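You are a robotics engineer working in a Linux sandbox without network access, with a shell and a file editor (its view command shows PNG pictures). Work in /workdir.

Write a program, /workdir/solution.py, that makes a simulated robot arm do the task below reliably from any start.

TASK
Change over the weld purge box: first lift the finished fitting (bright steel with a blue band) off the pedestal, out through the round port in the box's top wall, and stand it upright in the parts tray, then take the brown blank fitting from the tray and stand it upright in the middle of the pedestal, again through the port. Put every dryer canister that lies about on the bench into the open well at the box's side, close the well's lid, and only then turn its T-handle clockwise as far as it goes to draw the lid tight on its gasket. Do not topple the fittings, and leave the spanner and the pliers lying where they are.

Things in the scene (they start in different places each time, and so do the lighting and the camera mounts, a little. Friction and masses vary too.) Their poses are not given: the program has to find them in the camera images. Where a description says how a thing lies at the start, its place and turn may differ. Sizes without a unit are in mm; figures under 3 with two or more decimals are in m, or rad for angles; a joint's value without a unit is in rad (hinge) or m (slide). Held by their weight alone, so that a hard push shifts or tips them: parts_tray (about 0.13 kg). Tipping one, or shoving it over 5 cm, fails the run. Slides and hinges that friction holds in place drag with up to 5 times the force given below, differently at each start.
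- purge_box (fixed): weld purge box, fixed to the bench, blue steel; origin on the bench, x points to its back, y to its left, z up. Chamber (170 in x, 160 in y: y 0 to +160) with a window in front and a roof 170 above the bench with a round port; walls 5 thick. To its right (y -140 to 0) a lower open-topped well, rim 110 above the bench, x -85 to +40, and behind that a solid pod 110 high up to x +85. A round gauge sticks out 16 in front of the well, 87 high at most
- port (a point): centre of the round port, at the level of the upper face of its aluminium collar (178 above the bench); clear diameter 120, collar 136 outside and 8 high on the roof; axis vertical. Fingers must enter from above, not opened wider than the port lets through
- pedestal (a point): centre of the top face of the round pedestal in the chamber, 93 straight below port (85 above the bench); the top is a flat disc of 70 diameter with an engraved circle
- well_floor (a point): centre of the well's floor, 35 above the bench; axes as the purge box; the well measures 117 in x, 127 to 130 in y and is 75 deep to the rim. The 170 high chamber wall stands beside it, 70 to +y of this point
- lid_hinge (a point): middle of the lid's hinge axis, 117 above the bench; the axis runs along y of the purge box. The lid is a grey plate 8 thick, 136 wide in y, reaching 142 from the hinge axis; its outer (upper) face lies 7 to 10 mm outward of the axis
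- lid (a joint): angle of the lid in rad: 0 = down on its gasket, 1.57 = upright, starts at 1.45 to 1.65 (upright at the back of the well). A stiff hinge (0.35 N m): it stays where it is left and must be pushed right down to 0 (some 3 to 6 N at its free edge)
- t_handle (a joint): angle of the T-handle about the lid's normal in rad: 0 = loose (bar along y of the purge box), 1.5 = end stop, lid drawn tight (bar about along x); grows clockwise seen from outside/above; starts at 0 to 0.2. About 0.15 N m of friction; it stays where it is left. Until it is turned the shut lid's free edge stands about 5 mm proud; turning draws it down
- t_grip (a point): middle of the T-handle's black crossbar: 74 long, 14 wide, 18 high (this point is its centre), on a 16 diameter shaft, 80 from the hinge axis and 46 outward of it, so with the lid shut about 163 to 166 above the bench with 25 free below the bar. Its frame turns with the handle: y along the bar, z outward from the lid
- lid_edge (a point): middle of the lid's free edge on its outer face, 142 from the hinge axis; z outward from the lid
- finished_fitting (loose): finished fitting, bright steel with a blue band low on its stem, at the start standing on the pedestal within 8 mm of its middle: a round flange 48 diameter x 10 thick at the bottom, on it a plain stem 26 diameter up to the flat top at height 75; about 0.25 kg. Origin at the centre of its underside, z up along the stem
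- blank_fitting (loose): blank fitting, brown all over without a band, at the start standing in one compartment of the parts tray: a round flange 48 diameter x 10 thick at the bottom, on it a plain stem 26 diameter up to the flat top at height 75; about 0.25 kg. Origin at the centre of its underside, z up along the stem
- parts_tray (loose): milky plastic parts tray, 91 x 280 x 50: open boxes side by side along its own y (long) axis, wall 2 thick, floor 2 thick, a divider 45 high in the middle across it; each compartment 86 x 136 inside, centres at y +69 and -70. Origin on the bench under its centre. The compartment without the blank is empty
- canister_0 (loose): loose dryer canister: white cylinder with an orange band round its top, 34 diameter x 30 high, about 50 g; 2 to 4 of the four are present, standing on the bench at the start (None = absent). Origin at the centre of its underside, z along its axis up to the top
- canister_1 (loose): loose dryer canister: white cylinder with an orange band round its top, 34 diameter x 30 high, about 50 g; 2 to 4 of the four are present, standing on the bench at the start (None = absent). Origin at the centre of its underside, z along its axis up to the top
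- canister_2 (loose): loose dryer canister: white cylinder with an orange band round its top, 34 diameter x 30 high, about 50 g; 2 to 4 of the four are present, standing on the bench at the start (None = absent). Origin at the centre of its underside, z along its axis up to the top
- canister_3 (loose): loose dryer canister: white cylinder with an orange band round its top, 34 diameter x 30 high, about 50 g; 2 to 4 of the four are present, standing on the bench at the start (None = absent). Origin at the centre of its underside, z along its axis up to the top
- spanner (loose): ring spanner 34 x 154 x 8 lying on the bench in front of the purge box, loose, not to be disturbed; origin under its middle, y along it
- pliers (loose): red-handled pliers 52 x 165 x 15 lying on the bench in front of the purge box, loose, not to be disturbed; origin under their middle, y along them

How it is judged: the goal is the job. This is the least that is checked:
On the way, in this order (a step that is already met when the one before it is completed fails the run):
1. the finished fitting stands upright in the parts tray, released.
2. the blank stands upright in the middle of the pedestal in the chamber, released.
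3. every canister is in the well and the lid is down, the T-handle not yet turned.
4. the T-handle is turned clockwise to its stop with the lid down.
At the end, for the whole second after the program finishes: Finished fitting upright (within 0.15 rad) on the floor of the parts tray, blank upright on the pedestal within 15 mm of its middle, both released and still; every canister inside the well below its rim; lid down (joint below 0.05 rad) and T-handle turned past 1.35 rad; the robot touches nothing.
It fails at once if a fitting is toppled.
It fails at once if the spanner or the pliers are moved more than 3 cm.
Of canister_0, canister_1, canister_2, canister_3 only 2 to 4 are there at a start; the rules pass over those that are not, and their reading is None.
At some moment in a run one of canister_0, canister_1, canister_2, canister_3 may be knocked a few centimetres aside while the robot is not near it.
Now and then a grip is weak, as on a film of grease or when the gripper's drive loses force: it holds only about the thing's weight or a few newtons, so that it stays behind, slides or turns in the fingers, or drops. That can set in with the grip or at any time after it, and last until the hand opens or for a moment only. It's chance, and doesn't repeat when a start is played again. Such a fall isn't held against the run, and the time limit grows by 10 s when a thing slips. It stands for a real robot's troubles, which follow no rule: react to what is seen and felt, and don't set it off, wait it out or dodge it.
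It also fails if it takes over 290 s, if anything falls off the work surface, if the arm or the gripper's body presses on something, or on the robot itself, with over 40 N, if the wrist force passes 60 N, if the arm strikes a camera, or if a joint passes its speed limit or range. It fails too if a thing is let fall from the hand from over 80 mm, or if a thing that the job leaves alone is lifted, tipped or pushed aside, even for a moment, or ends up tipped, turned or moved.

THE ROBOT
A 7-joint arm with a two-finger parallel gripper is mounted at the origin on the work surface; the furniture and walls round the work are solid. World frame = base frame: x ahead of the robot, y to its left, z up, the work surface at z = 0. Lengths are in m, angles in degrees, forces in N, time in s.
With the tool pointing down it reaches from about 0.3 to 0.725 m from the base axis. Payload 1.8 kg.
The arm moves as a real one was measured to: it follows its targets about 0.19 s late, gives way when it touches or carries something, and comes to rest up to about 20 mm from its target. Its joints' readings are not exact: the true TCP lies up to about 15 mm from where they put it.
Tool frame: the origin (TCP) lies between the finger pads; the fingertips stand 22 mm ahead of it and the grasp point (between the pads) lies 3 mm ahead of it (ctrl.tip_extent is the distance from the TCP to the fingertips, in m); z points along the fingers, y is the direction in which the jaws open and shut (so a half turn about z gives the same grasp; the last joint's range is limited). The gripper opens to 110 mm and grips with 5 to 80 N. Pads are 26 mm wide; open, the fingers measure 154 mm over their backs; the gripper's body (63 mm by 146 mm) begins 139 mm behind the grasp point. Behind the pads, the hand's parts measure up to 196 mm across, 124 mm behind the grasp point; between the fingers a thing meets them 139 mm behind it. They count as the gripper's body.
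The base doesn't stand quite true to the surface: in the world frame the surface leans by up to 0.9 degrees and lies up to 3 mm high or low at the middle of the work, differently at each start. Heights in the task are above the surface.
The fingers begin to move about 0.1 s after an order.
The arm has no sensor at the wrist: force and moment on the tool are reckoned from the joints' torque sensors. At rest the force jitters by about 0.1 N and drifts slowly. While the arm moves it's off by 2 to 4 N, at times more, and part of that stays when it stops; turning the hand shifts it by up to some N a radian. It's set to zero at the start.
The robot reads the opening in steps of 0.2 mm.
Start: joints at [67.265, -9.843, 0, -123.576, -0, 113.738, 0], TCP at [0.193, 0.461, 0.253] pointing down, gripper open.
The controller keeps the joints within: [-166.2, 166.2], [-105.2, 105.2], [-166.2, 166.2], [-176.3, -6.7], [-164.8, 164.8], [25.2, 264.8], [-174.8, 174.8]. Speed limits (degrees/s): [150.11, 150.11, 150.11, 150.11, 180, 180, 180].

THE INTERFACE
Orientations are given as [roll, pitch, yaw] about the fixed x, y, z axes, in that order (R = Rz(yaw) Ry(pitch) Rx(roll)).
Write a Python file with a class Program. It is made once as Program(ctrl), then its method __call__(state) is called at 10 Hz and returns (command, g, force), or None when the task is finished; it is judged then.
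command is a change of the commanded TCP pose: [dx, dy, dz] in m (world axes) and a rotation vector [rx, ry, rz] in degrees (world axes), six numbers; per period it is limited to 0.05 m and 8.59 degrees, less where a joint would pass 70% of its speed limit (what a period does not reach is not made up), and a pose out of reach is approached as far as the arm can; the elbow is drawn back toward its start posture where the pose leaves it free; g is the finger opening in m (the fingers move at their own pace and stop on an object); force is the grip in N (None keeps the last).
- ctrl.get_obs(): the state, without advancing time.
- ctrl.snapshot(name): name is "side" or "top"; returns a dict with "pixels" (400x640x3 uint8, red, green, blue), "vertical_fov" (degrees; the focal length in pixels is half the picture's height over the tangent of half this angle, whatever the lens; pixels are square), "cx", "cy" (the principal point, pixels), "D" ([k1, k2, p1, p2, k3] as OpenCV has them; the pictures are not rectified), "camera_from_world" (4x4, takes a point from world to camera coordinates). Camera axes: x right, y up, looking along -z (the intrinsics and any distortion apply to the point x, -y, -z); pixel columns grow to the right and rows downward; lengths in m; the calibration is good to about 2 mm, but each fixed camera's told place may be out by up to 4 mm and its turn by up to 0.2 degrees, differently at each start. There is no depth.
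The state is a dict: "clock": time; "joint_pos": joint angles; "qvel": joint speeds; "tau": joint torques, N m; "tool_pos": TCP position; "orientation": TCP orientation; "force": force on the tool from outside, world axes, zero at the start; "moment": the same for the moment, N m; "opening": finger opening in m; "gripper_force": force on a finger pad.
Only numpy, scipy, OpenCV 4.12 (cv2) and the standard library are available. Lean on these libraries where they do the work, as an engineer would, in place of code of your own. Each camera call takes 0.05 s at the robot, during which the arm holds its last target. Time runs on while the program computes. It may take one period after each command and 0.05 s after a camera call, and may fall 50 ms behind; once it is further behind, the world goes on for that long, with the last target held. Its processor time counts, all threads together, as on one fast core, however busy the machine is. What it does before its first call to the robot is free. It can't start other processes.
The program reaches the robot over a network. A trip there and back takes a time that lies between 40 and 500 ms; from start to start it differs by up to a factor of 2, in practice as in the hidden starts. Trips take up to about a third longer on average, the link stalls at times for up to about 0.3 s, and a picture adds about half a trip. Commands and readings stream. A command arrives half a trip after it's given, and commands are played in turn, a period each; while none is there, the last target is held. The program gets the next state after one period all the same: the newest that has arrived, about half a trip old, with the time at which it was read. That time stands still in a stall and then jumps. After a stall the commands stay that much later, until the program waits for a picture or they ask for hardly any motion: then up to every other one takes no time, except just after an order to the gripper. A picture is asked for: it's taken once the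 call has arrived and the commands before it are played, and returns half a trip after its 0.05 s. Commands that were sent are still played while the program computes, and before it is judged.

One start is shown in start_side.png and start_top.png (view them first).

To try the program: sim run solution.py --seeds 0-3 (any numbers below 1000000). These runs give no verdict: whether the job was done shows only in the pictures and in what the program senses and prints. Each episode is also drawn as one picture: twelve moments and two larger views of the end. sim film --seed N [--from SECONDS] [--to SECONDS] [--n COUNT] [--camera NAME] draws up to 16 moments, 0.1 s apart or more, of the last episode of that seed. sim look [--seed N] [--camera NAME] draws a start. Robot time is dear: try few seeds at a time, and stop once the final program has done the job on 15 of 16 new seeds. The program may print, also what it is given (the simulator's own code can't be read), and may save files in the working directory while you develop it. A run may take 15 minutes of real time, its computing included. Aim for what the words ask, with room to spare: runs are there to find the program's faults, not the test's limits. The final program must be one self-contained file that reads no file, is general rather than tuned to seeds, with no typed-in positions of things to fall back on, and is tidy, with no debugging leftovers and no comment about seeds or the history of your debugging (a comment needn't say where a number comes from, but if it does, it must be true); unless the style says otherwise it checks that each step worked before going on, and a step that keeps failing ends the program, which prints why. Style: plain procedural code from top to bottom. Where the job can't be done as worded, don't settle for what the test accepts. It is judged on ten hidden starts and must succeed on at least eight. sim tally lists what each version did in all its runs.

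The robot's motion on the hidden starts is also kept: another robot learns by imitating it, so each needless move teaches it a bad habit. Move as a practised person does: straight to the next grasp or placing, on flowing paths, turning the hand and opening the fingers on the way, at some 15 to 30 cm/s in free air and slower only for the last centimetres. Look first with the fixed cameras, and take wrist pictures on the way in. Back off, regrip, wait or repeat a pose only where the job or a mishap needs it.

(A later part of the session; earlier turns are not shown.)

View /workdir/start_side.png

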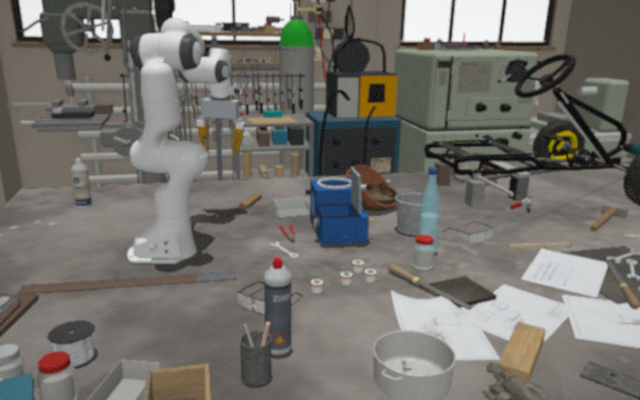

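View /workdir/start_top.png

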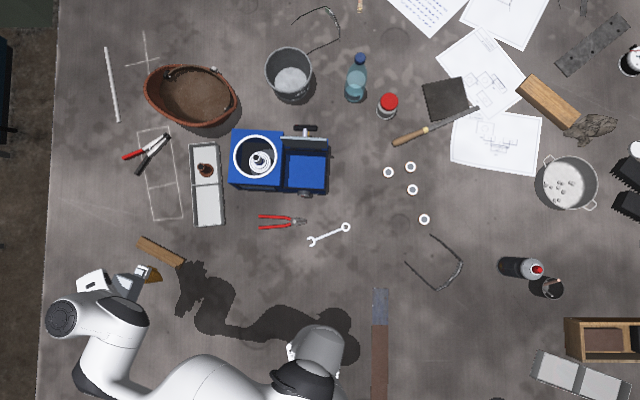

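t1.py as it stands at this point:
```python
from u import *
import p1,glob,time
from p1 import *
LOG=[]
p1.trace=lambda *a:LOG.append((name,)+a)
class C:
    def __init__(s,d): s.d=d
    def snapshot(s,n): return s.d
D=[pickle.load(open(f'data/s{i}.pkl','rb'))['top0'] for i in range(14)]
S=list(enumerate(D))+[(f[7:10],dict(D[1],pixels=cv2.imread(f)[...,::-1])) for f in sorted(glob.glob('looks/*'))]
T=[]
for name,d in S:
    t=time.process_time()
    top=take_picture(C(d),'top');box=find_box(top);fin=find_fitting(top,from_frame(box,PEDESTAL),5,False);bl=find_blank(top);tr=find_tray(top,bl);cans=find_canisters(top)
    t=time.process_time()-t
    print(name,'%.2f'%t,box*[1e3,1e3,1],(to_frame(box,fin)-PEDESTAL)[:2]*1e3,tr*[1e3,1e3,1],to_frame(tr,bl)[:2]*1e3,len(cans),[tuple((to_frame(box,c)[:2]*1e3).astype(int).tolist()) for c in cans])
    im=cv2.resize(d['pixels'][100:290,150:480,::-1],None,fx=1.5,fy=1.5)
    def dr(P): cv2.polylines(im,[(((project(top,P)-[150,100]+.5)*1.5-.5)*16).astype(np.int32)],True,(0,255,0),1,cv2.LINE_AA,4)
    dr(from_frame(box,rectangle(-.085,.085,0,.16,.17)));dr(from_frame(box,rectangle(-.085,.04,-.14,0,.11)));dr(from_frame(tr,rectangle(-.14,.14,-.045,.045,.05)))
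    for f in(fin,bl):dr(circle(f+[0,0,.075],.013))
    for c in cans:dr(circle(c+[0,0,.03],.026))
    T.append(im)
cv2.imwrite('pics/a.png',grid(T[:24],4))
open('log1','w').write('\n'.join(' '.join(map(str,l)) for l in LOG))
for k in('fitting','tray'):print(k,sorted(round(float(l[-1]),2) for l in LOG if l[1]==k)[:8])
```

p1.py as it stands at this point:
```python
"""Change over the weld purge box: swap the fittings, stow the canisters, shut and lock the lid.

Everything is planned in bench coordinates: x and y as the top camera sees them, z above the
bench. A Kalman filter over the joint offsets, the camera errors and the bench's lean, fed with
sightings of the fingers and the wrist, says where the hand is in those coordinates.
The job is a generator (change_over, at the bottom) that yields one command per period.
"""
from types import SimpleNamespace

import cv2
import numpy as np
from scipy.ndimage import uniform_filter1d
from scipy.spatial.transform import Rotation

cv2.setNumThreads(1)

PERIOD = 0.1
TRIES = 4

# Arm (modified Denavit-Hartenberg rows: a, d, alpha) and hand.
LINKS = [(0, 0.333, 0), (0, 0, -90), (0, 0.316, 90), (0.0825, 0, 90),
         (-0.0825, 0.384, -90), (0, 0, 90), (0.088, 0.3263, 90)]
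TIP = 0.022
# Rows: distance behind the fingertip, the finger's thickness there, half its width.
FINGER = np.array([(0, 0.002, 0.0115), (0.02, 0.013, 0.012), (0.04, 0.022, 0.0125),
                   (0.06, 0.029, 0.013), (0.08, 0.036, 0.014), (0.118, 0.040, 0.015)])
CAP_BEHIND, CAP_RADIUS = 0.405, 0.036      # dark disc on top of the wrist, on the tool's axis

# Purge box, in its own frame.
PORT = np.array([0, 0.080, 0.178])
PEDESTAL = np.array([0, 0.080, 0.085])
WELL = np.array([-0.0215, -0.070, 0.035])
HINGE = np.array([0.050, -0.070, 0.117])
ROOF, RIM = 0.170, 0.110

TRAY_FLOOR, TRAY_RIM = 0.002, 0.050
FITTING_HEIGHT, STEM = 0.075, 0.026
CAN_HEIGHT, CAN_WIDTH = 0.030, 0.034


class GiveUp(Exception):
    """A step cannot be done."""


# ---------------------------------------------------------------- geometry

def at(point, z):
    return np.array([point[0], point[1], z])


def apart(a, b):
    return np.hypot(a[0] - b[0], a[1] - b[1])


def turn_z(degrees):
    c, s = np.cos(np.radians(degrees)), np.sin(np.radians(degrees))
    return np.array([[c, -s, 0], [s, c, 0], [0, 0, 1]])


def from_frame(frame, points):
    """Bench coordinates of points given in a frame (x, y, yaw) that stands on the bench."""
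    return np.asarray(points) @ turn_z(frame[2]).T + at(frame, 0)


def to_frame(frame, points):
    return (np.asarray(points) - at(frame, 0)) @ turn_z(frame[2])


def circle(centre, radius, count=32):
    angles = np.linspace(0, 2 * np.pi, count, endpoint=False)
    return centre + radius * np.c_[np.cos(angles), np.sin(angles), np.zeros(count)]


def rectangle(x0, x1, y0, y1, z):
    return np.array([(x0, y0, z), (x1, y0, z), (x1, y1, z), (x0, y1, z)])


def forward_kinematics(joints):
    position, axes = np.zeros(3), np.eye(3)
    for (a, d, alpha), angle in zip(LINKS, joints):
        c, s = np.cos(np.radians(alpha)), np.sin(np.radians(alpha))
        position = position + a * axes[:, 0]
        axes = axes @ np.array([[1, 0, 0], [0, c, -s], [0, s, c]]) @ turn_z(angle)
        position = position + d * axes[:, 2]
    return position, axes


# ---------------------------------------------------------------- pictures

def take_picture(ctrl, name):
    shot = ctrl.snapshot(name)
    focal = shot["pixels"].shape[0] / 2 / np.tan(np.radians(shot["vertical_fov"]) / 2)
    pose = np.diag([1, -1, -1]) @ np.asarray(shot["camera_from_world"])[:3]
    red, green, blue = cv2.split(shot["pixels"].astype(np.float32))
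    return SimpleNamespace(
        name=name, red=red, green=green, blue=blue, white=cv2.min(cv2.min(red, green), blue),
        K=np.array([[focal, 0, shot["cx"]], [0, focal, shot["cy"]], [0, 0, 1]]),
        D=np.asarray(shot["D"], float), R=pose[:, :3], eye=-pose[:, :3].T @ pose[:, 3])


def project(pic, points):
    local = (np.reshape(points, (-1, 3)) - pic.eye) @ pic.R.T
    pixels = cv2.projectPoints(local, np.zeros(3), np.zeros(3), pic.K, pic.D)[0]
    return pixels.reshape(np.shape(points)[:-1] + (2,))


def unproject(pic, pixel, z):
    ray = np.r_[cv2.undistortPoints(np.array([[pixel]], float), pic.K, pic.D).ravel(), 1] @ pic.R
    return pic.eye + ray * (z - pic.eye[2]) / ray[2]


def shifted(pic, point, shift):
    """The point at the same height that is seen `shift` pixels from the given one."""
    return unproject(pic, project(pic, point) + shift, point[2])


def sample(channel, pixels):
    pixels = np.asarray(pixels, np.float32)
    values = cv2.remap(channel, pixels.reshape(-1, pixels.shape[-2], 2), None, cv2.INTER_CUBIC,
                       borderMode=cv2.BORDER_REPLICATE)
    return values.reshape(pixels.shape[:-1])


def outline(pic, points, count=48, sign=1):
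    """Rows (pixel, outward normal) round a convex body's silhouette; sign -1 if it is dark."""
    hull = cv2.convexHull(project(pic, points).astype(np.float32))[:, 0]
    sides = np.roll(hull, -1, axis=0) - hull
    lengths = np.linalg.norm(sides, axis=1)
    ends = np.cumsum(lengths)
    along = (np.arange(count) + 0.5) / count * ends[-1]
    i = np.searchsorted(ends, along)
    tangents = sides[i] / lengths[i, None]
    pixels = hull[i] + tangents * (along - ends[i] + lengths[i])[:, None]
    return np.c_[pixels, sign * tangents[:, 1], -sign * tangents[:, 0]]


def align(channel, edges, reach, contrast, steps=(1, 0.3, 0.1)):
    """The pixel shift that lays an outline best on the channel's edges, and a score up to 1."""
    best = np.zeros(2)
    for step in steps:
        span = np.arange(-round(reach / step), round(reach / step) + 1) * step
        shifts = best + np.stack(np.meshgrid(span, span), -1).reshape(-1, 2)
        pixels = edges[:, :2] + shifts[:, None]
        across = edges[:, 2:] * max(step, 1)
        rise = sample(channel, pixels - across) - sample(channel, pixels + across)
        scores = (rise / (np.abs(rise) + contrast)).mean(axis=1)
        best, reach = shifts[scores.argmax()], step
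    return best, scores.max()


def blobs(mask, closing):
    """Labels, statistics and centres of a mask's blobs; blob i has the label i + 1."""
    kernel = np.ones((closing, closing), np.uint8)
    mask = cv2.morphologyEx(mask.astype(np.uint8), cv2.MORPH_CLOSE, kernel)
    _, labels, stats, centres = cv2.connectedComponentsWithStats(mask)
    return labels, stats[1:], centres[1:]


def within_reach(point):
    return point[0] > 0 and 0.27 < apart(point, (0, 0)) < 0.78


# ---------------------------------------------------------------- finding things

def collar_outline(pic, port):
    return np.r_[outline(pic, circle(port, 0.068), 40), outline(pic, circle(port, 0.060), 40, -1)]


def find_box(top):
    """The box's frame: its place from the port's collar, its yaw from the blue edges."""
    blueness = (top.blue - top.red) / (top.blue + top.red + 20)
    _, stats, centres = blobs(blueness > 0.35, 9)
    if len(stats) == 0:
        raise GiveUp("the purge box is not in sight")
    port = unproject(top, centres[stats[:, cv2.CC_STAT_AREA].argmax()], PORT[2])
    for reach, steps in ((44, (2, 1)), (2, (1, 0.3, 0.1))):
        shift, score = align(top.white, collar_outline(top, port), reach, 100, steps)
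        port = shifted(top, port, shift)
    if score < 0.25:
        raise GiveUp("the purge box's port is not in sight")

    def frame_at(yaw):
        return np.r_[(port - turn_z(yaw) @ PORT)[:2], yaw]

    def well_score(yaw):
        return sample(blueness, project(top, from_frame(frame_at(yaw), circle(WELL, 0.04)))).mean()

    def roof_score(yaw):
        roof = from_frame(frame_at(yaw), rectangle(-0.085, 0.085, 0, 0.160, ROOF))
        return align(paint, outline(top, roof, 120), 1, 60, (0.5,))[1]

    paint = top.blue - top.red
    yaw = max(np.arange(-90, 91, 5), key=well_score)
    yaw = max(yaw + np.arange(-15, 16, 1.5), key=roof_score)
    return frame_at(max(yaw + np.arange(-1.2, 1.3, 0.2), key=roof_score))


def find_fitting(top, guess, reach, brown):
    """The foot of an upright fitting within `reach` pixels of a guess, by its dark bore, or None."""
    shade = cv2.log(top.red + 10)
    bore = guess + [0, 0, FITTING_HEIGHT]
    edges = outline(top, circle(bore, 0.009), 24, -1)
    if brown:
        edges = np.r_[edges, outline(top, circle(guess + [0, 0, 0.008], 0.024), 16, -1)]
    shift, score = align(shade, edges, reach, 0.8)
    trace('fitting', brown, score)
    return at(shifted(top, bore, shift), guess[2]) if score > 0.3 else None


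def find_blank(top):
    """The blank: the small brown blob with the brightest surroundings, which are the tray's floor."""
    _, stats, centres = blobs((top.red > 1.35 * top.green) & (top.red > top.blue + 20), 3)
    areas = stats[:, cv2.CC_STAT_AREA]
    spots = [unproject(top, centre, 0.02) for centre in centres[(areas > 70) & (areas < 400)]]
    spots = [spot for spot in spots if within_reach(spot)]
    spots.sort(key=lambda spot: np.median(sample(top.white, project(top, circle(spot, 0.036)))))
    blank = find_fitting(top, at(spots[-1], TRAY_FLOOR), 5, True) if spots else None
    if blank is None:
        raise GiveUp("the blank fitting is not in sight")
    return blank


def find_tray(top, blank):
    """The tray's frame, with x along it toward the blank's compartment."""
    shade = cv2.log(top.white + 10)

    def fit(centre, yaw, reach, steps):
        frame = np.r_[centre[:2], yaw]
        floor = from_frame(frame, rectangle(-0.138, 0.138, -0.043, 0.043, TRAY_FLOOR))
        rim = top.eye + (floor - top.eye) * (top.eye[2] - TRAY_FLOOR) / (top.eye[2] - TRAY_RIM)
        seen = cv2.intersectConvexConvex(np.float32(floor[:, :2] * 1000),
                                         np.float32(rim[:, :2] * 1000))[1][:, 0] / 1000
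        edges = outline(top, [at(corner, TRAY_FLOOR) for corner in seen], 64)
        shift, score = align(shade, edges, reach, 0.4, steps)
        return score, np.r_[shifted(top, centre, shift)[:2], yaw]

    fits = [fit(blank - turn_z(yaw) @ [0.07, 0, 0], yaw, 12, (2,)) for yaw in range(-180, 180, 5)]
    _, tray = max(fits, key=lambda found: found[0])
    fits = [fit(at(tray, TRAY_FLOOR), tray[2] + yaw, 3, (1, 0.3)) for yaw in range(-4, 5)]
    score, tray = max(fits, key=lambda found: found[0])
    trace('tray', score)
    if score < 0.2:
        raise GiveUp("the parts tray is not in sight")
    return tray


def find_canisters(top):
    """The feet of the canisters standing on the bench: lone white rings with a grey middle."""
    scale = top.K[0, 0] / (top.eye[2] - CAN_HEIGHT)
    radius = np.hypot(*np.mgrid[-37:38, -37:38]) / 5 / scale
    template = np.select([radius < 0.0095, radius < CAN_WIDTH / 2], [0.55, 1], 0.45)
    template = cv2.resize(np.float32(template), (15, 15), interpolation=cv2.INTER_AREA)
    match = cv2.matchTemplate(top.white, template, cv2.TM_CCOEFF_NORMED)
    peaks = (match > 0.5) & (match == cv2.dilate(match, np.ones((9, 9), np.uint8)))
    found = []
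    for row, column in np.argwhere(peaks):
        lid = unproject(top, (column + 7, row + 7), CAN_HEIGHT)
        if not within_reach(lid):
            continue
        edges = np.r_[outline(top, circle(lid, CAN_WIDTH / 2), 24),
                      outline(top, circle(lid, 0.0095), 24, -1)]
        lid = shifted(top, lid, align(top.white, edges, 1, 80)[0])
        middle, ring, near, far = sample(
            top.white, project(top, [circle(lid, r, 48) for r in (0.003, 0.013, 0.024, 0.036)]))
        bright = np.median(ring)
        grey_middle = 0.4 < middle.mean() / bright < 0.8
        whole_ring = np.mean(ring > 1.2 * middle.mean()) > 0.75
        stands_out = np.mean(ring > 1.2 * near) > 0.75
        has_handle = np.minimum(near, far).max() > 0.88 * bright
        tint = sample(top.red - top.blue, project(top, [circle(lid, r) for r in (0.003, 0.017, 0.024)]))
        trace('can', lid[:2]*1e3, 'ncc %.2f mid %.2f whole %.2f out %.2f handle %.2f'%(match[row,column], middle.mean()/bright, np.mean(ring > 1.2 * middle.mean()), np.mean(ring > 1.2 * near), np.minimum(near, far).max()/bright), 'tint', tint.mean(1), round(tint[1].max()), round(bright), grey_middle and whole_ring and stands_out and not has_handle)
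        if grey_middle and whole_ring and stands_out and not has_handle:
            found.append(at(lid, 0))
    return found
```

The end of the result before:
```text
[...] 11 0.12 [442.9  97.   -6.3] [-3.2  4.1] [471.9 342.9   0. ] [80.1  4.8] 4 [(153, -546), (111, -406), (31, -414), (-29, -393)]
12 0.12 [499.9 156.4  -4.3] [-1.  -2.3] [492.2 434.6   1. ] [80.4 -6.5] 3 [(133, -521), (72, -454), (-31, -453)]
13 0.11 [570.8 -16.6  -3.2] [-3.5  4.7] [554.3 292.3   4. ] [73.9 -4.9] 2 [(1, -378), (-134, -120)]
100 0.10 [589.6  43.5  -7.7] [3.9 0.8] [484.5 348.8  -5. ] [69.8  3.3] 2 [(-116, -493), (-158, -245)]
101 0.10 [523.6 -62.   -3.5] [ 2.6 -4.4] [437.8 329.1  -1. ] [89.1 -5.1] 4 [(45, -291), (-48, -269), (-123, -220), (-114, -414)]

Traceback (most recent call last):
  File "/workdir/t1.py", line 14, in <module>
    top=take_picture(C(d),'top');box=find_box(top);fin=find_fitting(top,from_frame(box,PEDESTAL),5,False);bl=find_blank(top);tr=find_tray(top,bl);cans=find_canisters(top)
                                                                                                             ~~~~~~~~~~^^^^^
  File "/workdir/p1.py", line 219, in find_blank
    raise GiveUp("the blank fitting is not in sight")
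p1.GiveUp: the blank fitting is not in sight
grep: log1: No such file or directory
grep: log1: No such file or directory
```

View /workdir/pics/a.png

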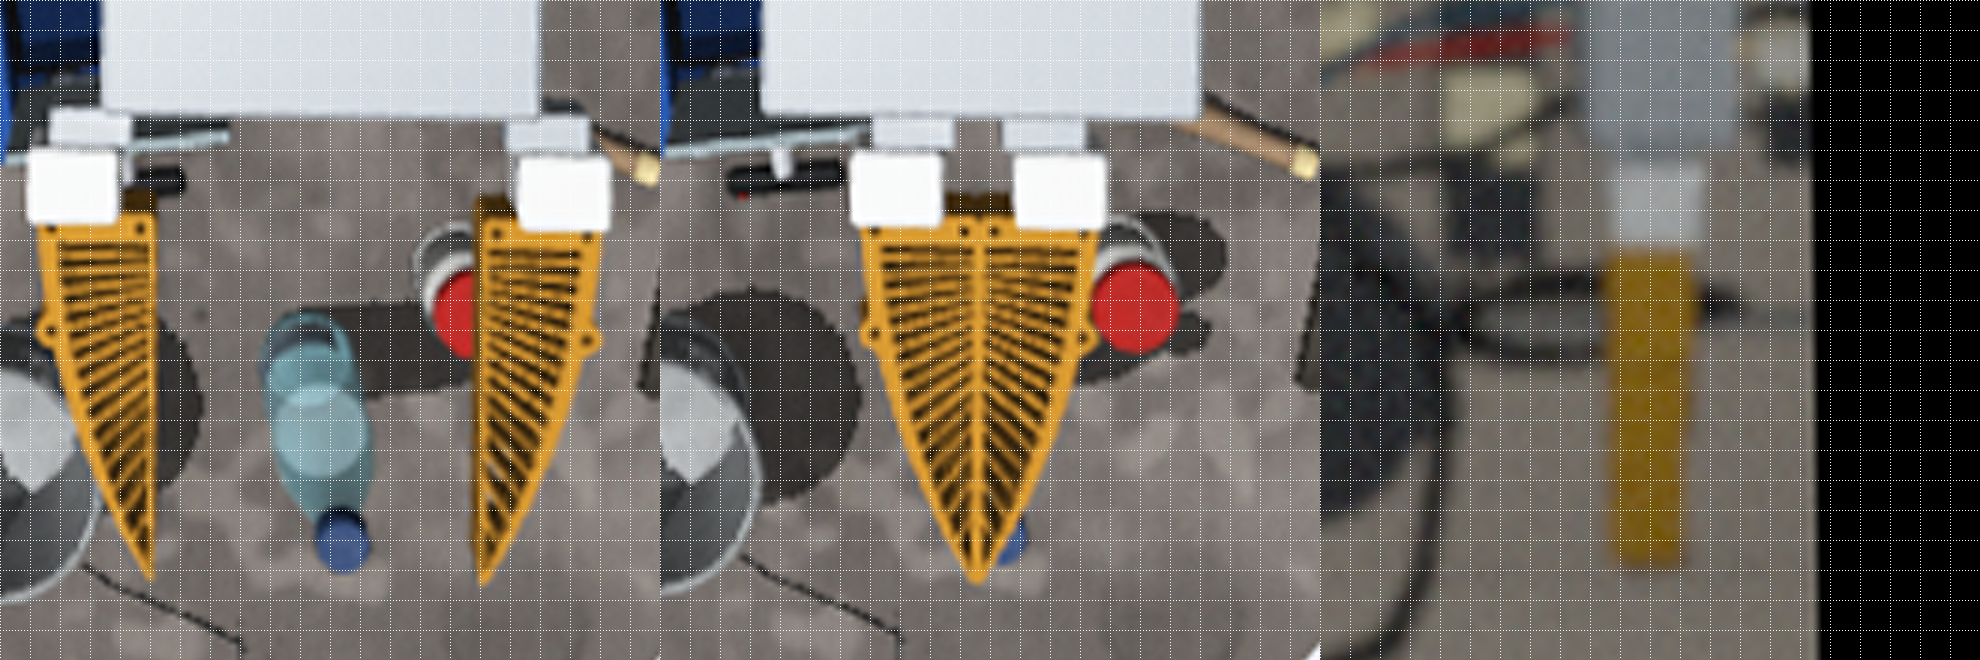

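```bash
cd /workdir; sed -i 's/if score > 0.3 else None/if score > 0.1 else None/' p1.py; python3 t1.py | tail -48 | cut -c1-170; grep fitting log1 | awk '{printf "%s:%s:%.2f ",$1,$3,$4}'; echo;  python3 - <<'E'
import re
L=[l for l in open('log1') if ' can ' in l]
L.sort(key=lambda l:-float(re.search(r'ncc (\S+)',l)[1]))
print(len(L)); print(''.join(L[:160:12]+L[160:260]))
E
```

```text
0 0.11 [506.5 -14.2  -6.6] [3.8 4.5] [491.3 436.3  -7. ] [90.1  6.8] 2 [(129, -175), (-58, -339)]
1 0.12 [506.7 123.    6.5] [-1.5 -0.1] [527.3 417.2   0. ] [59.8 -1.1] 4 [(42, -264), (-2, -377), (-94, -511), (-226, -401)]
2 0.09 [593.8  64.5  -5.4] [1.8 2. ] [484.8 393.7  -5. ] [64.4  0.5] 3 [(9, -383), (-68, -536), (-97, -315)]
3 0.10 [507.   81.4   1.7] [-3.1 -0.5] [436.6 349.5   1. ] [66.6 -0.2] 3 [(75, -437), (-56, -412), (-72, -487)]
4 0.10 [608.2  92.6  -5.8] [ 1.6 -0.8] [493.4 358.8  -1. ] [58.9  0. ] 4 [(51, -453), (-35, -382), (-117, -403), (-133, -512)]
5 0.11 [607.3 -28.6  -3.1] [-3.8 -1.1] [518.8 406.4  -4. ] [51.5 -0.4] 4 [(4, -206), (-16, -263), (-135, -228), (-384, 576)]
6 0.11 [573.7 -17.1  -1.4] [5.3 1.5] [526.4 273.5   5. ] [53.1 -7.2] 4 [(-7, -292), (-74, -491), (-138, -240), (-242, -338)]
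7 0.11 [559.9  -0.9  -3.8] [-1.4  3.8] [554.1 273.6  -3. ] [73.4 -3.2] 4 [(32, -285), (30, -374), (-36, -289), (-127, -492)]
8 0.10 [587.3  97.    4.2] [ 4.  -0.9] [391.6 339.4  -3. ] [83.5 -4. ] 2 [(-36, -461), (-165, -569)]
9 0.11 [528.7  69.4   3.9] [2.4 4.5] [501.9 372.5  -6. ] [58.  -6.4] 2 [(18, -422), (-154, -544)]
10 0.10 [595.   51.7  -4.6] [ 0.5 -2.8] [496.2 388.   -2. ] [61.7  1.1] 4 [(12, -258), (-137, -493), (-161, -383), (-387, 486)]
11 0.12 [442.9  97.   -6.3] [-3.2  4.1] [471.9 342.9   0. ] [80.1  4.8] 4 [(153, -546), (111, -406), (31, -414), (-29, -393)]
12 0.10 [499.9 156.4  -4.3] [-1.  -2.3] [492.2 434.6   1. ] [80.4 -6.5] 3 [(133, -521), (72, -454), (-31, -453)]
13 0.10 [570.8 -16.6  -3.2] [-3.5  4.7] [554.3 292.3   4. ] [73.9 -4.9] 2 [(1, -378), (-134, -120)]
100 0.10 [589.6  43.5  -7.7] [3.9 0.8] [484.5 348.8  -5. ] [69.8  3.3] 2 [(-116, -493), (-158, -245)]
101 0.11 [523.6 -62.   -3.5] [ 2.6 -4.4] [437.8 329.1  -1. ] [89.1 -5.1] 4 [(45, -291), (-48, -269), (-123, -220), (-114, -414)]

Traceback (most recent call last):
  File "/workdir/t1.py", line 14, in <module>
    top=take_picture(C(d),'top');box=find_box(top);fin=find_fitting(top,from_frame(box,PEDESTAL),5,False);bl=find_blank(top);tr=find_tray(top,bl);cans=find_canisters(top)
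                                                                                                                                ~~~~~~~~~^^^^^^^^
  File "/workdir/p1.py", line 243, in find_tray
    raise GiveUp("the parts tray is not in sight")
p1.GiveUp: the parts tray is not in sight
grep: log1: No such file or directory
Traceback (most recent call last):
  File "<stdin>", line 2, in <module>
FileNotFoundError: [Errno 2] No such file or directory: 'log1'
```

```bash
cd /workdir; python3 - <<'E'
s=open('p1.py').read()
s=s.replace('''    blank = find_fitting(top, at(spots[-1], TRAY_FLOOR), 5, True) if spots else None
    if blank is None:
        raise GiveUp("the blank fitting is not in sight")
    return blank
''','''    for spot in reversed(spots):
        blank = find_fitting(top, at(spot, TRAY_FLOOR), 5, True)
        if blank is not None:
            return blank
    raise GiveUp("the blank fitting is not in sight")
''').replace('score > 0.1 else','score > 0.3 else')
open('p1.py','w').write(s)
E
python3 t1.py | tail -48 | cut -c1-170; grep fitting log1 | awk '{printf "%s:%s:%.2f ",$1,substr($3,1,1),$4}'; echo;  python3 - <<'E'
import re
L=[l for l in open('log1') if ' can ' in l]
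L.sort(key=lambda l:-float(re.search(r'ncc (\S+)',l)[1]))
print(len(L)); print(''.join(L[:160:12]+L[160:260:2]))
E
```

```text
0 0.12 [506.5 -14.2  -6.6] [3.8 4.5] [491.3 436.3  -7. ] [90.1  6.8] 2 [(129, -175), (-58, -339)]
1 0.11 [506.7 123.    6.5] [-1.5 -0.1] [527.3 417.2   0. ] [59.8 -1.1] 4 [(42, -264), (-2, -377), (-94, -511), (-226, -401)]
2 0.10 [593.8  64.5  -5.4] [1.8 2. ] [484.8 393.7  -5. ] [64.4  0.5] 3 [(9, -383), (-68, -536), (-97, -315)]
3 0.11 [507.   81.4   1.7] [-3.1 -0.5] [436.6 349.5   1. ] [66.6 -0.2] 3 [(75, -437), (-56, -412), (-72, -487)]
4 0.10 [608.2  92.6  -5.8] [ 1.6 -0.8] [493.4 358.8  -1. ] [58.9  0. ] 4 [(51, -453), (-35, -382), (-117, -403), (-133, -512)]
5 0.11 [607.3 -28.6  -3.1] [-3.8 -1.1] [518.8 406.4  -4. ] [51.5 -0.4] 4 [(4, -206), (-16, -263), (-135, -228), (-384, 576)]
6 0.11 [573.7 -17.1  -1.4] [5.3 1.5] [526.4 273.5   5. ] [53.1 -7.2] 4 [(-7, -292), (-74, -491), (-138, -240), (-242, -338)]
7 0.11 [559.9  -0.9  -3.8] [-1.4  3.8] [554.1 273.6  -3. ] [73.4 -3.2] 4 [(32, -285), (30, -374), (-36, -289), (-127, -492)]
8 0.12 [587.3  97.    4.2] [ 4.  -0.9] [391.6 339.4  -3. ] [83.5 -4. ] 2 [(-36, -461), (-165, -569)]
9 0.11 [528.7  69.4   3.9] [2.4 4.5] [501.9 372.5  -6. ] [58.  -6.4] 2 [(18, -422), (-154, -544)]
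10 0.11 [595.   51.7  -4.6] [ 0.5 -2.8] [496.2 388.   -2. ] [61.7  1.1] 4 [(12, -258), (-137, -493), (-161, -383), (-387, 486)]
11 0.12 [442.9  97.   -6.3] [-3.2  4.1] [471.9 342.9   0. ] [80.1  4.8] 4 [(153, -546), (111, -406), (31, -414), (-29, -393)]
12 0.10 [499.9 156.4  -4.3] [-1.  -2.3] [492.2 434.6   1. ] [80.4 -6.5] 3 [(133, -521), (72, -454), (-31, -453)]
13 0.10 [570.8 -16.6  -3.2] [-3.5  4.7] [554.3 292.3   4. ] [73.9 -4.9] 2 [(1, -378), (-134, -120)]
100 0.10 [589.6  43.5  -7.7] [3.9 0.8] [484.5 348.8  -5. ] [69.8  3.3] 2 [(-116, -493), (-158, -245)]
101 0.10 [523.6 -62.   -3.5] [ 2.6 -4.4] [437.8 329.1  -1. ] [89.1 -5.1] 4 [(45, -291), (-48, -269), (-123, -220), (-114, -414)]

Traceback (most recent call last):
  File "/workdir/t1.py", line 14, in <module>
    top=take_picture(C(d),'top');box=find_box(top);fin=find_fitting(top,from_frame(box,PEDESTAL),5,False);bl=find_blank(top);tr=find_tray(top,bl);cans=find_canisters(top)
                                                                                                             ~~~~~~~~~~^^^^^
  File "/workdir/p1.py", line 221, in find_blank
    raise GiveUp("the blank fitting is not in sight")
p1.GiveUp: the blank fitting is not in sight
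grep: log1: No such file or directory
Traceback (most recent call last):
  File "<stdin>", line 2, in <module>
FileNotFoundError: [Errno 2] No such file or directory: 'log1'
```

```bash
cd /workdir; python3 - <<'E'
import cv2,numpy as np
np.set_printoptions(linewidth=200)
im=cv2.imread('looks/t102.png')[166:188,176:202].astype(int)
print(im[...,2]);print(((im[...,2]>1.35*im[...,1])&(im[...,2]>im[...,0]+20))*1)
E
```

```text
[[ 88  86  84  80 188 216 215 214 212 213 214 213 212 213 213 211 212 211 212 211 212 213 210 211 212 200]
 [ 86  89  84  83 188 215 213 213 214 214 213 213 213 213 213 211 213 211 213 213 211 211 210 210 210 197]
 [ 87  88  84  85 204 214 214 214 211 213 213 214 214 214 211 212 212 212 211 212 213 211 210 210 212 212]
 [ 87  87  87  80 219 216 213 214 215 213 214 214 212 214 213 213 212 212 213 211 211 208 210 209 212 208]
 [ 91  88  84  82 218 217 215 217 216 217 216 216 217 218 196 215 218 215 213 212 209 209 210 209 211 185]
 [ 89  88  88  82 220 195 203 197 196 195 200 195 185 175 141 170 180 199 215 212 212 209 208 211 213 181]
 [ 86  89  86  83 200 164 153 126 122 124 174 126 110 108 106 106 116 146 177 193 211 211 210 210 214 173]
 [ 88  90  84 108 170 130  84  55  52  55 142  76  66  90  97 102 108 108 108 126 189 211 212 211 211 170]
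 [ 91  89  85 125 164  75  53  56  58  57  94 110  49  53  65  68  90 107 105  90 119 208 213 209 213 169]
 [ 92  88  85 125 169  67  52  60  59  59  79 120  54  42  42  42  81  98 107 107  65 167 210 211 195 155]
 [ 90  89  82 123 165  83  54  55  54  54 114  93  48  45  44  43  74  67 106 108  91 116 206 211 196 142]
 [ 87  90  85 117 197 139  94  83  81 129 119  55  45  44  44  41  45  44  81 107 107  98 206 212 213 147]
 [ 88  92  82 123 221 197 136 100  78 124  66  45  46  44  46  47  47  44  53  81  97  73 205 213 213 147]
 [ 89  93  81 124 216 219 189 137  71  46  38  47  45  46  46  49  47  54  59  56  67  70 204 212 216 147]
 [ 87  89  83 139 215 216 218 180 103  80  60  43  44  46  46  47  49  57  59  57  40 120 206 210 219 142]
 [ 88  90  82 155 214 214 213 204 139 101  91  81  51  45  49  51  57  59  58  50  52 186 212 210 217 142]
 [ 88  89  82 155 214 213 213 217 195 122 100 102  81  54  51  53  58  58  53  37 154 210 211 210 217 142]
 [ 90  88  82 153 214 214 212 213 216 184 113  94  99  80  54  52  53  47  86 146 210 210 209 209 219 135]
 [ 88  87  82 153 214 212 213 213 213 216 179 144  92 100  57  40  88  84 170 212 213 208 209 209 221 117]
 [ 89  87  83 157 213 214 212 212 213 213 215 196 170 173 162 157 177 175 209 211 209 209 209 208 222 123]
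 [ 90  88  85 175 214 212 214 212 211 211 212 214 214 217 216 216 215 212 210 208 207 209 208 209 226 133]
 [ 89  88  79 192 214 213 212 211 212 211 210 212 209 211 212 211 209 208 208 208 208 206 210 208 226 135]]
[[0 0 0 0 0 0 0 0 0 0 0 0 0 0 0 0 0 0 0 0 0 0 0 0 0 0]
 [0 0 0 0 0 0 0 0 0 0 0 0 0 0 0 0 0 0 0 0 0 0 0 0 0 0]
 [0 0 0 0 0 0 0 0 0 0 0 0 0 0 0 0 0 0 0 0 0 0 0 0 0 0]
 [0 0 0 0 0 0 0 0 0 0 0 0 0 0 0 0 0 0 0 0 0 0 0 0 0 0]
 [0 0 0 0 0 0 0 0 0 0 0 0 0 0 0 0 0 0 0 0 0 0 0 0 0 0]
 [0 0 0 0 0 0 0 0 0 0 0 0 0 0 0 0 0 0 0 0 0 0 0 0 0 0]
 [0 0 0 0 0 0 0 0 0 0 0 0 1 1 1 1 1 0 0 0 0 0 0 0 0 0]
 [0 0 0 0 0 0 0 0 0 0 0 1 1 1 1 1 1 1 1 0 0 0 0 0 0 0]
 [0 0 0 0 0 0 0 0 0 0 0 1 0 0 1 1 1 1 1 1 0 0 0 0 0 0]
 [0 0 0 0 0 0 0 0 0 0 0 1 0 0 0 0 1 1 1 1 1 0 0 0 0 0]
 [0 0 0 0 0 0 0 0 0 0 0 1 0 0 0 0 1 1 1 1 1 0 0 0 0 0]
 [0 0 0 0 0 0 0 0 0 0 0 0 0 0 0 0 0 0 1 1 1 0 0 0 0 0]
 [0 0 0 0 0 0 0 1 0 1 1 0 0 0 0 0 0 0 0 1 1 0 0 0 0 0]
 [0 0 0 0 0 0 0 0 1 0 0 0 0 0 0 0 0 0 0 0 1 0 0 0 0 0]
 [0 0 0 0 0 0 0 0 1 1 1 0 0 0 0 0 0 0 0 0 0 0 0 0 0 0]
 [0 0 0 0 0 0 0 0 0 1 1 1 0 0 0 0 0 0 0 0 0 0 0 0 0 0]
 [0 0 0 0 0 0 0 0 0 0 1 1 1 0 0 0 0 0 0 0 0 0 0 0 0 0]
 [0 0 0 0 0 0 0 0 0 0 0 1 1 1 1 1 0 0 0 0 0 0 0 0 0 0]
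 [0 0 0 0 0 0 0 0 0 0 0 0 0 1 1 0 0 0 0 0 0 0 0 0 0 0]
 [0 0 0 0 0 0 0 0 0 0 0 0 0 0 0 0 0 0 0 0 0 0 0 0 0 0]
 [0 0 0 0 0 0 0 0 0 0 0 0 0 0 0 0 0 0 0 0 0 0 0 0 0 0]
 [0 0 0 0 0 0 0 0 0 0 0 0 0 0 0 0 0 0 0 0 0 0 0 0 0 0]]
```

```bash
cd /workdir; python3 - <<'E'
s=open('p1.py').read()
s=s.replace('''    _, stats, centres = blobs((top.red > 1.35 * top.green) & (top.red > top.blue + 20), 3)
''','''    _, stats, centres = blobs((top.red > 1.25 * top.green) & (top.red > top.blue + 12), 5)
''').replace('(areas > 70)','(areas > 40)')
open('p1.py','w').write(s)
E
python3 t1.py | tail -48 | cut -c1-170; grep fitting log1 | awk '{printf "%s:%s:%.2f ",$1,substr($3,1,1),$4}'; echo;  python3 - <<'E'
import re
L=[l for l in open('log1') if ' can ' in l]
L.sort(key=lambda l:-float(re.search(r'ncc (\S+)',l)[1]))
print(len(L)); print(''.join(L[:160:12]+L[160:260:2]))
E
```

```text
102 0.10 [560.6 110.3  -2.2] [ 1.2 -0.6] [480.2 389.7  -2. ] [69.9  6.8] 2 [(-83, -611), (-168, -446)]
103 0.09 [460.4 115.4   3.8] [ 3.  -3.8] [496.7 361.6   1. ] [53.2  1.4] 2 [(-11, -500), (-59, -388)]
104 0.09 [563.5 -38.8  -5.4] [-1.1  2.3] [433.2 313.8  -1. ] [59.9  5.7] 2 [(33, -339), (-92, -407)]
105 0.09 [599.9 105.6   0.9] [-0.4 -2.7] [444.7 352.6   3. ] [80.7 -2.4] 4 [(-49, -457), (-122, -506), (-154, -277), (-228, -424)]
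106 0.09 [518.3  82.8  -2.2] [ 4.3 -3.5] [413.4 359.6  -9. ] [88.8  9.6] 3 [(0, -488), (-82, -231), (-156, -378)]
107 0.08 [497.2  91.9   3.2] [-0.3 -4.5] [480.9 352.8  -5. ] [88.2 -4.1] 2 [(2, -444), (-78, -432)]
108 0.09 [486.4 -27.2  -4.5] [-2.8 -4.4] [426.3 241.8  -2. ] [89.1  0.7] 3 [(128, -154), (89, -341), (-100, -295)]
109 0.09 [410.6 -65.4   2.5] [ 2.4 -4.6] [403.5 333.3  -9. ] [64.6  5.7] 3 [(19, -395), (8, -309), (-119, -262)]
110 0.09 [542.2  61.8  -2.6] [-2.8  2.9] [439.8 353.   -7. ] [69.3 -4.4] 3 [(-78, -390), (-110, -491), (-164, -400)]
111 0.09 [471.7  16.3   2.6] [ 2.7 -4.4] [527.5 256.3   3. ] [62.  -5.6] 2 [(5, -377), (-70, -337)]
112 0.10 [503.7  -9.4  -6.6] [-3.9 -0.7] [464.2 241.2   4. ] [60.5  8.6] 3 [(3, -412), (-16, -292), (-43, -221)]
113 0.11 [458.7  33.4  -1.1] [-0.3  5.4] [399.5 270.3  -1. ] [85.7 -2.9] 4 [(147, -291), (67, -448), (-6, -454), (-31, -388)]
114 0.11 [525.  -87.3   0.9] [1.3 1.2] [417.7 325.8  -9. ] [86.3  3.4] 3 [(-66, -254), (-99, -188), (-189, -220)]
115 0.10 [460.  -86.3   3. ] [-4.8 -3.9] [342.7 267.9  -6. ] [86.6  1.9] 4 [(101, -276), (59, -188), (40, -254), (-86, -290)]
116 0.09 [471.6 -57.4   3.3] [0.  0.6] [492.8 310.1  -7. ] [54.8  8.3] 3 [(25, -262), (-33, -421), (-30, -306)]
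117 0.08 [505.9  21.   -4. ] [ 0.4 -1.8] [531.2 361.5  -6. ] [55.8 -3.7] 2 [(27, -475), (-153, -357)]
118 0.09 [542.1 140.9  -6.1] [ 0.4 -4.2] [470.4 430.5   2. ] [73.6  3.1] 3 [(-6, -496), (-2, -607), (-68, -445)]
119 0.11 [480.3 105.1  -4.6] [ 2.1 -4.4] [472.5 421.8   5. ] [65.3 -3. ] 3 [(64, -521), (-1, -395), (-13, -546)]
120 0.11 [554.  -41.1   1.3] [0.6 0.6] [486.  296.2  -1. ] [82.5 -1.9] 3 [(-55, -279), (-95, -213), (-156, -447)]
121 0.11 [517.3  73.9   0.2] [1.3 3.3] [336.4 311.9   1. ] [77.   7.6] 2 [(-92, -358), (-146, -484)]
122 0.11 [512.1  23.7  -3.7] [3.  0.2] [443.3 286.5   2. ] [87.1  2.6] 3 [(57, -272), (22, -221), (-13, -358)]
123 0.11 [555.6  -3.2  -6.4] [-3.3  3. ] [529.9 348.4  -6. ] [83.1  7. ] 3 [(30, -408), (-50, -297), (-92, -409)]
124 0.10 [571.2  95.2   3.2] [0.9 3.6] [435.8 384.4  -6. ] [81.7 10.2] 2 [(17, -273), (-229, -472)]
125 0.09 [512.5  99.2  -6.6] [-3.6  2.9] [491.8 345.1   1. ] [58.8 -2.1] 4 [(125, -297), (96, -419), (47, -517), (6, -463)]
126 0.09 [603.1  34.9   6.3] [-3.3 -3.9] [498.9 313.7  -6. ] [73.9 -5.1] 3 [(-157, -289), (-209, -388), (-249, -322)]
127 0.09 [452.3   2.    4.8] [-1.4  0.7] [535.6 303.6  -5. ] [72.8  8. ] 2 [(36, -381), (-73, -324)]
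128 0.09 [535.1  62.6  -0.6] [-3.6  0.9] [493.2 386.2  -2. ] [63.2  4.5] 2 [(121, -207), (-103, -455)]
129 0.09 [498.9 -87.5   2.2] [2.3 3.2] [513.2 274.7   3. ] [68.  -6.5] 3 [(-47, -260), (-85, -210), (-208, -181)]
130 0.10 [486.2  52.1  -0.7] [2.7 0. ] [486.8 428.6   4. ] [83.7  2.7] 3 [(30, -481), (2, -259), (-68, -393)]
131 0.09 [568.2  21.2  -7. ] [-4.2  4.7] [498.7 297.7   0. ] [85.   4.4] 3 [(-30, -332), (-60, -271), (-76, -435)]
132 0.09 [477.5  90.5   2.9] [3.7 1.6] [534.2 347.8   3. ] [51.5 -4.4] 2 [(-24, -389), (-94, -240)]
133 0.09 [522.9 -37.9   0.7] [ 0.8 -2.4] [502.  374.8   2. ] [66.6 -2.3] 3 [(7, -367), (-67, -253), (-173, -286)]
134 0.10 [451.2 -52.1   3.1] [-2.5  2.6] [532.9 223.4  -3. ] [78.2 -5.4] 2 [(26, -262), (-82, -390)]
135 0.10 [520.5  54.9   4.8] [-2.8 -3.1] [516.4 345.9  -7. ] [55.3 -3.5] 2 [(66, -292), (-139, -432)]
136 0.08 [549.8 -99.7  -4.9] [ 3.7 -0.7] [505.2 318.1  -8. ] [71.2 -4.3] 4 [(12, -235), (-52, -209), (-103, -264), (-339, 642)]
137 0.09 [555.8  11.8   1.8] [-0.3 -0.6] [487.6 392.6   4. ] [71.4  5.5] 2 [(-12, -240), (-240, -280)]
138 0.09 [455.3  89.2   4.7] [3.4 1.2] [493.6 400.3  -6. ] [78.1 -2.3] 3 [(103, -424), (39, -363), (-119, -466)]
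139 0.10 [484.5  96.3  -8.6] [ 4.5 -3.9] [525.6 324.5  -8. ] [53.1 -3.8] 2 [(-22, -414), (-135, -405)]
140 0.10 [467.7  44.9  -5.3] [0.3 0.6] [408.1 344.2   1. ] [76.5 -5.7] 3 [(109, -199), (42, -295), (-103, -321)]
141 0.10 [561.9 -52.   -6.1] [-0.4  0.9] [424.4 357.9  -4. ] [61.1 -5.2] 2 [(-158, -271), (-219, -241)]
142 0.10 [490.7  25.5   4.6] [2.9 4.3] [494.6 278.9   2. ] [66.5 -3.3] 2 [(73, -252), (-176, -305)]
143 0.10 [544.4 -30.4   1.7] [2.3 3.5] [562.7 211.4   3. ] [60.5 -0.4] 4 [(93, -192), (-31, -379), (-124, -429), (-236, -243)]
144 0.10 [547.1  -8.6  -5.9] [-1.8 -4.1] [356.  314.5  -1. ] [90.9 -2.7] 3 [(22, -220), (38, -398), (-32, -348)]
145 0.10 [527.8 -46.5  -6.8] [4.1 1.9] [420.8 362.7  -4. ] [66.7 -2.5] 4 [(85, -264), (46, -217), (42, -382), (-24, -298)]
146 0.09 [469.8  35.9  -1.8] [ 3.4 -3.2] [481.2 301.7  -2. ] [72.3 -4.6] 2 [(36, -279), (-58, -358)]
147 0.09 [495.8  63.4   0.9] [ 2.7 -1.9] [472.2 344.9  -6. ] [92.  -6.5] 2 [(26, -456), (-8, -356)]
fitting [0.42, 0.45, 0.46, 0.46, 0.46, 0.47, 0.47, 0.47]
tray [0.47, 0.48, 0.5, 0.5, 0.52, 0.53, 0.54, 0.56]
0:F:0.69 0:T:0.54 1:F:0.75 1:T:0.59 2:F:0.71 2:T:0.51 3:F:0.66 3:T:0.52 4:F:0.71 4:T:0.55 5:F:0.68 5:T:0.57 6:F:0.61 6:T:0.50 7:F:0.68 7:T:0.56 8:F:0.69 8:T:0.54 9:F:0.64 9:T:0.54 10:F:0.69 10:T:0.51 11:F:0.76 11:T:0.60 12:F:0.69 12:T:0.54 13:F:0.64 13:T:0.50 100:F:0.60 100:T:0.46 101:F:0.69 101:T:0.55 102:F:0.59 102:T:0.46 103:F:0.68 103:T:0.53 104:F:0.69 104:T:0.53 105:F:0.66 105:T:0.52 106:F:0.74 106:T:0.58 107:F:0.69 107:T:0.53 108:F:0.66 108:T:0.48 109:F:0.65 109:T:0.47 110:F:0.75 110:T:0.59 111:F:0.76 111:T:0.58 112:F:0.74 112:T:0.53 113:F:0.59 113:T:0.49 114:F:0.62 114:T:0.49 115:F:0.68 115:T:0.42 116:F:0.64 116:T:0.47 117:F:0.74 117:T:0.60 118:F:0.72 118:T:0.58 119:F:0.60 119:T:0.45 120:F:0.66 120:T:0.55 121:F:0.69 121:T:0.49 122:F:0.65 122:T:0.49 123:F:0.73 123:T:0.60 124:F:0.69 124:T:0.48 125:F:0.65 125:T:0.47 126:F:0.72 126:T:0.57 127:F:0.69 127:T:0.54 128:F:0.71 128:T:0.58 129:F:0.66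 129:T:0.57 130:F:0.64 130:T:0.55 131:F:0.64 131:T:0.53 132:F:0.75 132:T:0.65 133:F:0.70 133:T:0.53 134:F:0.71 134:T:0.57 135:F:0.68 135:T:0.51 136:F:0.65 136:T:0.57 137:F:0.66 137:T:0.50 138:F:0.66 138:T:0.46 139:F:0.70 139:T:0.50 140:F:0.75 140:T:0.62 141:F:0.74 141:T:0.58 142:F:0.67 142:T:0.48 143:F:0.66 143:T:0.54 144:F:0.62 144:T:0.48 145:F:0.67 145:T:0.55 146:F:0.67 146:T:0.55 147:F:0.73 147:T:0.57 
1019
122 can [ 475.3 -333.6] ncc 0.97 mid 0.55 whole 1.00 out 1.00 handle 0.43 tint [-18.   12.8   4.7] 55 255 True
125 can [ 465.4 -362.4] ncc 0.95 mid 0.66 whole 1.00 out 1.00 handle 0.48 tint [-5.9  8.8 12.2] 32 247 True
126 can [ 437.7 -374.2] ncc 0.94 mid 0.62 whole 1.00 out 1.00 handle 0.49 tint [-17.9  22.6   3.8] 58 251 True
108 can [ 602.  -191.7] ncc 0.93 mid 0.56 whole 1.00 out 1.00 handle 0.50 tint [-17.9  17.    2.2] 63 257 True
139 can [ 400.3 -310.1] ncc 0.93 mid 0.61 whole 1.00 out 1.00 handle 0.46 tint [-15.9  12.1   3.7] 47 258 True
13 can [ 551.5 -395. ] ncc 0.92 mid 0.61 whole 1.00 out 1.00 handle 0.49 tint [-16.1  17.8   1. ] 52 258 True
125 can [ 559.8 -328.6] ncc 0.92 mid 0.66 whole 1.00 out 1.00 handle 0.49 tint [-6.1 13.8 12.2] 48 247 True
116 can [ 458.7 -364.8] ncc 0.91 mid 0.71 whole 1.00 out 1.00 handle 0.56 tint [-9.4 15.3  5.7] 36 243 True
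100 can [ 408.3 -429.8] ncc 0.90 mid 0.56 whole 1.00 out 1.00 handle 0.55 tint [-9.7 18.8 10. ] 45 248 True
2 can [ 467.5 -240.5] ncc 0.89 mid 0.56 whole 1.00 out 1.00 handle 0.43 tint [-7.6 21.4  5.8] 76 255 True
120 can [ 463.4 -257. ] ncc 0.89 mid 0.79 whole 1.00 out 1.00 handle 0.54 tint [-22.5  19.5   2.9] 60 253 True
117 can [ 500.3 -454.9] ncc 0.88 mid 0.56 whole 1.00 out 1.00 handle 0.54 tint [-11.6   8.8   4. ] 36 255 True
114 can [ 338.9 -311.3] ncc 0.87 mid 0.76 whole 1.00 out 1.00 handle 0.54 tint [-18.2  13.7   8.7] 50 252 True
6 can [ 559.2 -309.3] ncc 0.85 mid 0.72 whole 1.00 out 1.00 handle 0.54 tint [-27.5  19.7   1. ] 65 245 True
4 can [ 424.  -403.6] ncc 0.84 mid 0.69 whole 1.00 out 1.00 handle 0.63 tint [-21.    9.5   6.5] 37 250 True
9 can [ 411.6 -484.2] ncc 0.84 mid 0.75 whole 1.00 out 1.00 handle 0.57 tint [-8.3 12.8  7. ] 32 250 True
106 can [ 499.6 -405.1] ncc 0.84 mid 0.51 whole 1.00 out 1.00 handle 0.52 tint [-18.   26.8   2. ] 70 255 True
145 can [ 548.2 -267.7] ncc 0.84 mid 0.63 whole 1.00 out 1.00 handle 0.48 tint [-18.2  16.7   5.2] 54 253 True
8 can [ 464.  -482.6] ncc 0.83 mid 0.78 whole 1.00 out 1.00 handle 0.62 tint [-9.1  5.9 19.9] 25 248 True
130 can [ 511.1 -429.4] ncc 0.83 mid 0.75 whole 1.00 out 1.00 handle 0.62 tint [-23.1  15.6   0.3] 36 253 True
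145 can [ 525.1 -431.3] ncc 0.82 mid 0.62 whole 1.00 out 1.00 handle 0.58 tint [-19.7  18.1   5.6] 58 251 True
6 can [ 486.7 -506.9] ncc 0.81 mid 0.70 whole 1.00 out 1.00 handle 0.68 tint [-25.   14.9   1.9] 52 242 True
134 can [ 263.6 -215.1] ncc 0.81 mid 0.40 whole 1.00 out 0.94 handle 1.02 tint [12.3  6.6 12.1] 13 242 False
10 can [ 368.7 -164.1] ncc 0.80 mid 0.40 whole 1.00 out 0.98 handle 0.95 tint [9.9 2.6 8.2] 10 253 False
127 can [ 222.9 -246.5] ncc 0.80 mid 0.38 whole 1.00 out 0.98 handle 0.96 tint [ 1.3 -4.7  1.7] 2 248 False
12 can [ 342.1 -138.6] ncc 0.79 mid 0.45 whole 1.00 out 0.96 handle 1.00 tint [4.6 1.2 4.7] 5 245 False
0 can [364.4  -0.8] ncc 0.78 mid 0.50 whole 1.00 out 0.96 handle 0.93 tint [6.7 0.8 7.2] 5 253 False
102 can [ 372.6 -209.4] ncc 0.78 mid 0.44 whole 1.00 out 0.98 handle 0.97 tint [ 3.5 -2.8  2.7] 2 243 False
116 can [329.4 -73. ] ncc 0.78 mid 0.52 whole 1.00 out 0.94 handle 1.05 tint [9.6 5.1 9.2] 10 241 False
124 can [ 351.6 -194. ] ncc 0.78 mid 0.40 whole 1.00 out 0.96 handle 0.95 tint [9.5 1.6 7.6] 8 254 False
106 can [ 323.1 -125.3] ncc 0.77 mid 0.40 whole 1.00 out 0.96 handle 0.98 tint [ 3.5 -0.8  3. ] 5 168 False
126 can [ 402.8 -107.8] ncc 0.77 mid 0.49 whole 1.00 out 0.96 handle 0.95 tint [8.5 3.4 8. ] 8 245 False
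138 can [ 336.9 -105. ] ncc 0.77 mid 0.49 whole 1.00 out 0.96 handle 0.98 tint [ 6.  -0.5  4.7] 6 249 False
147 can [351.2 -92.2] ncc 0.77 mid 0.50 whole 1.00 out 0.96 handle 1.02 tint [11.   6.3 10.9] 13 244 False
9 can [ 400.3 -179.5] ncc 0.76 mid 0.48 whole 1.00 out 0.94 handle 1.00 tint [6.8 4.2 8.5] 9 245 False
112 can [ 345.3 -145.9] ncc 0.76 mid 0.50 whole 1.00 out 0.96 handle 0.98 tint [8.3 3.8 9.3] 10 244 False
115 can [ 310.4 -161. ] ncc 0.76 mid 0.51 whole 1.00 out 0.96 handle 1.05 tint [ 2.3 -0.9  3. ] 4 241 False
140 can [ 352.2 -158.9] ncc 0.76 mid 0.31 whole 1.00 out 0.98 handle 1.02 tint [ 1.8 -5.   1. ] 2 231 False
2 can [ 380.5 -106.1] ncc 0.75 mid 0.52 whole 1.00 out 0.96 handle 0.97 tint [9.4 3.3 9.6] 11 242 False
8 can [ 415.8 -102. ] ncc 0.75 mid 0.58 whole 1.00 out 0.94 handle 0.99 tint [23.2 12.3 20.5] 21 246 False
125 can [ 380.2 -203.4] ncc 0.75 mid 0.47 whole 1.00 out 0.94 handle 1.04 tint [14.3  8.7 13.5] 13 238 False
118 can [ 358.6 -168.9] ncc 0.74 mid 0.49 whole 1.00 out 0.96 handle 0.98 tint [5.9 2.7 6.1] 8 241 False
137 can [ 364.7 -106.6] ncc 0.74 mid 0.53 whole 1.00 out 0.94 handle 1.04 tint [ 9.7  4.4 10. ] 10 242 False
11 can [284.2 -76.8] ncc 0.73 mid 0.36 whole 1.00 out 0.98 handle 0.90 tint [3.5 0.2 4. ] 5 162 False
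129 can [ 333. -120.] ncc 0.73 mid 0.43 whole 1.00 out 0.96 handle 0.99 tint [8.8 2.6 9. ] 7 247 False
135 can [ 346.4 -190.3] ncc 0.73 mid 0.41 whole 1.00 out 0.96 handle 1.02 tint [14.9 12.4 16.3] 18 232 False
105 can [ 391.3 -139.5] ncc 0.72 mid 0.54 whole 1.00 out 0.94 handle 1.04 tint [6.2 2.8 6.4] 7 244 False
111 can [329.9 -25.8] ncc 0.72 mid 0.40 whole 0.81 out 0.77 handle 0.97 tint [9.3 3.5 8.4] 11 175 False
144 can [ 336.9 -106.9] ncc 0.72 mid 0.57 whole 1.00 out 0.94 handle 1.07 tint [10.5  5.7  9.7] 9 237 False
146 can [352.  -32.8] ncc 0.72 mid 0.48 whole 0.79 out 0.73 handle 0.94 tint [ 1.9 -1.4 -1. ] 14 107 False
1 can [363.3   9.4] ncc 0.71 mid 0.44 whole 0.79 out 0.75 handle 0.91 tint [16.8  5.6 13.9] 18 247 False
107 can [ 324.  -180.8] ncc 0.71 mid 0.54 whole 1.00 out 0.94 handle 1.05 tint [5.5 1.8 5.8] 8 245 False
10 can [355.2 -38.2] ncc 0.70 mid 0.42 whole 0.98 out 0.75 handle 0.97 tint [10.  -0.4  8.7] 12 244 False
100 can [356.2  29.2] ncc 0.70 mid 0.47 whole 0.79 out 0.75 handle 0.99 tint [15.9  3.2 12. ] 15 251 False
126 can [394.3  18.4] ncc 0.70 mid 0.49 whole 0.81 out 0.75 handle 1.01 tint [11.5 -1.8  8.4] 12 247 False
136 can [415.5  -7.6] ncc 0.70 mid 0.56 whole 0.75 out 0.81 handle 1.00 tint [10.1  1.2  5.9] 10 253 False
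140 can [336.7 -33.1] ncc 0.70 mid 0.38 whole 0.83 out 0.75 handle 0.98 tint [ 3.6 -7.4 -0.3] 3 163 False
117 can [ 358.7 -128.8] ncc 0.69 mid 0.45 whole 1.00 out 0.96 handle 1.05 tint [5.1 0.4 5.8] 6 233 False
131 can [365.8 -14.6] ncc 0.69 mid 0.48 whole 0.77 out 0.71 handle 0.99 tint [12.1 -0.3  9.6] 12 254 False
144 can [386.2   8. ] ncc 0.69 mid 0.53 whole 0.77 out 0.71 handle 1.01 tint [11.6  0.7  9.1] 14 251 False
4 can [408.9  13.8] ncc 0.68 mid 0.61 whole 0.77 out 0.71 handle 1.00 tint [12.7  0.7  9.7] 13 251 False
11 can [274.1  48.5] ncc 0.68 mid 0.46 whole 0.79 out 0.75 handle 0.93 tint [ 5.4 -2.5  3.8] 7 155 False
110 can [ 388.8 -150.9] ncc 0.68 mid 0.30 whole 1.00 out 0.96 handle 1.00 tint [4.3 2.2 7.2] 9 227 False
119 can [328.3 -43.1] ncc 0.68 mid 0.41 whole 0.81 out 0.73 handle 0.96 tint [ 3.9 -9.   1.8] 6 251 False
```

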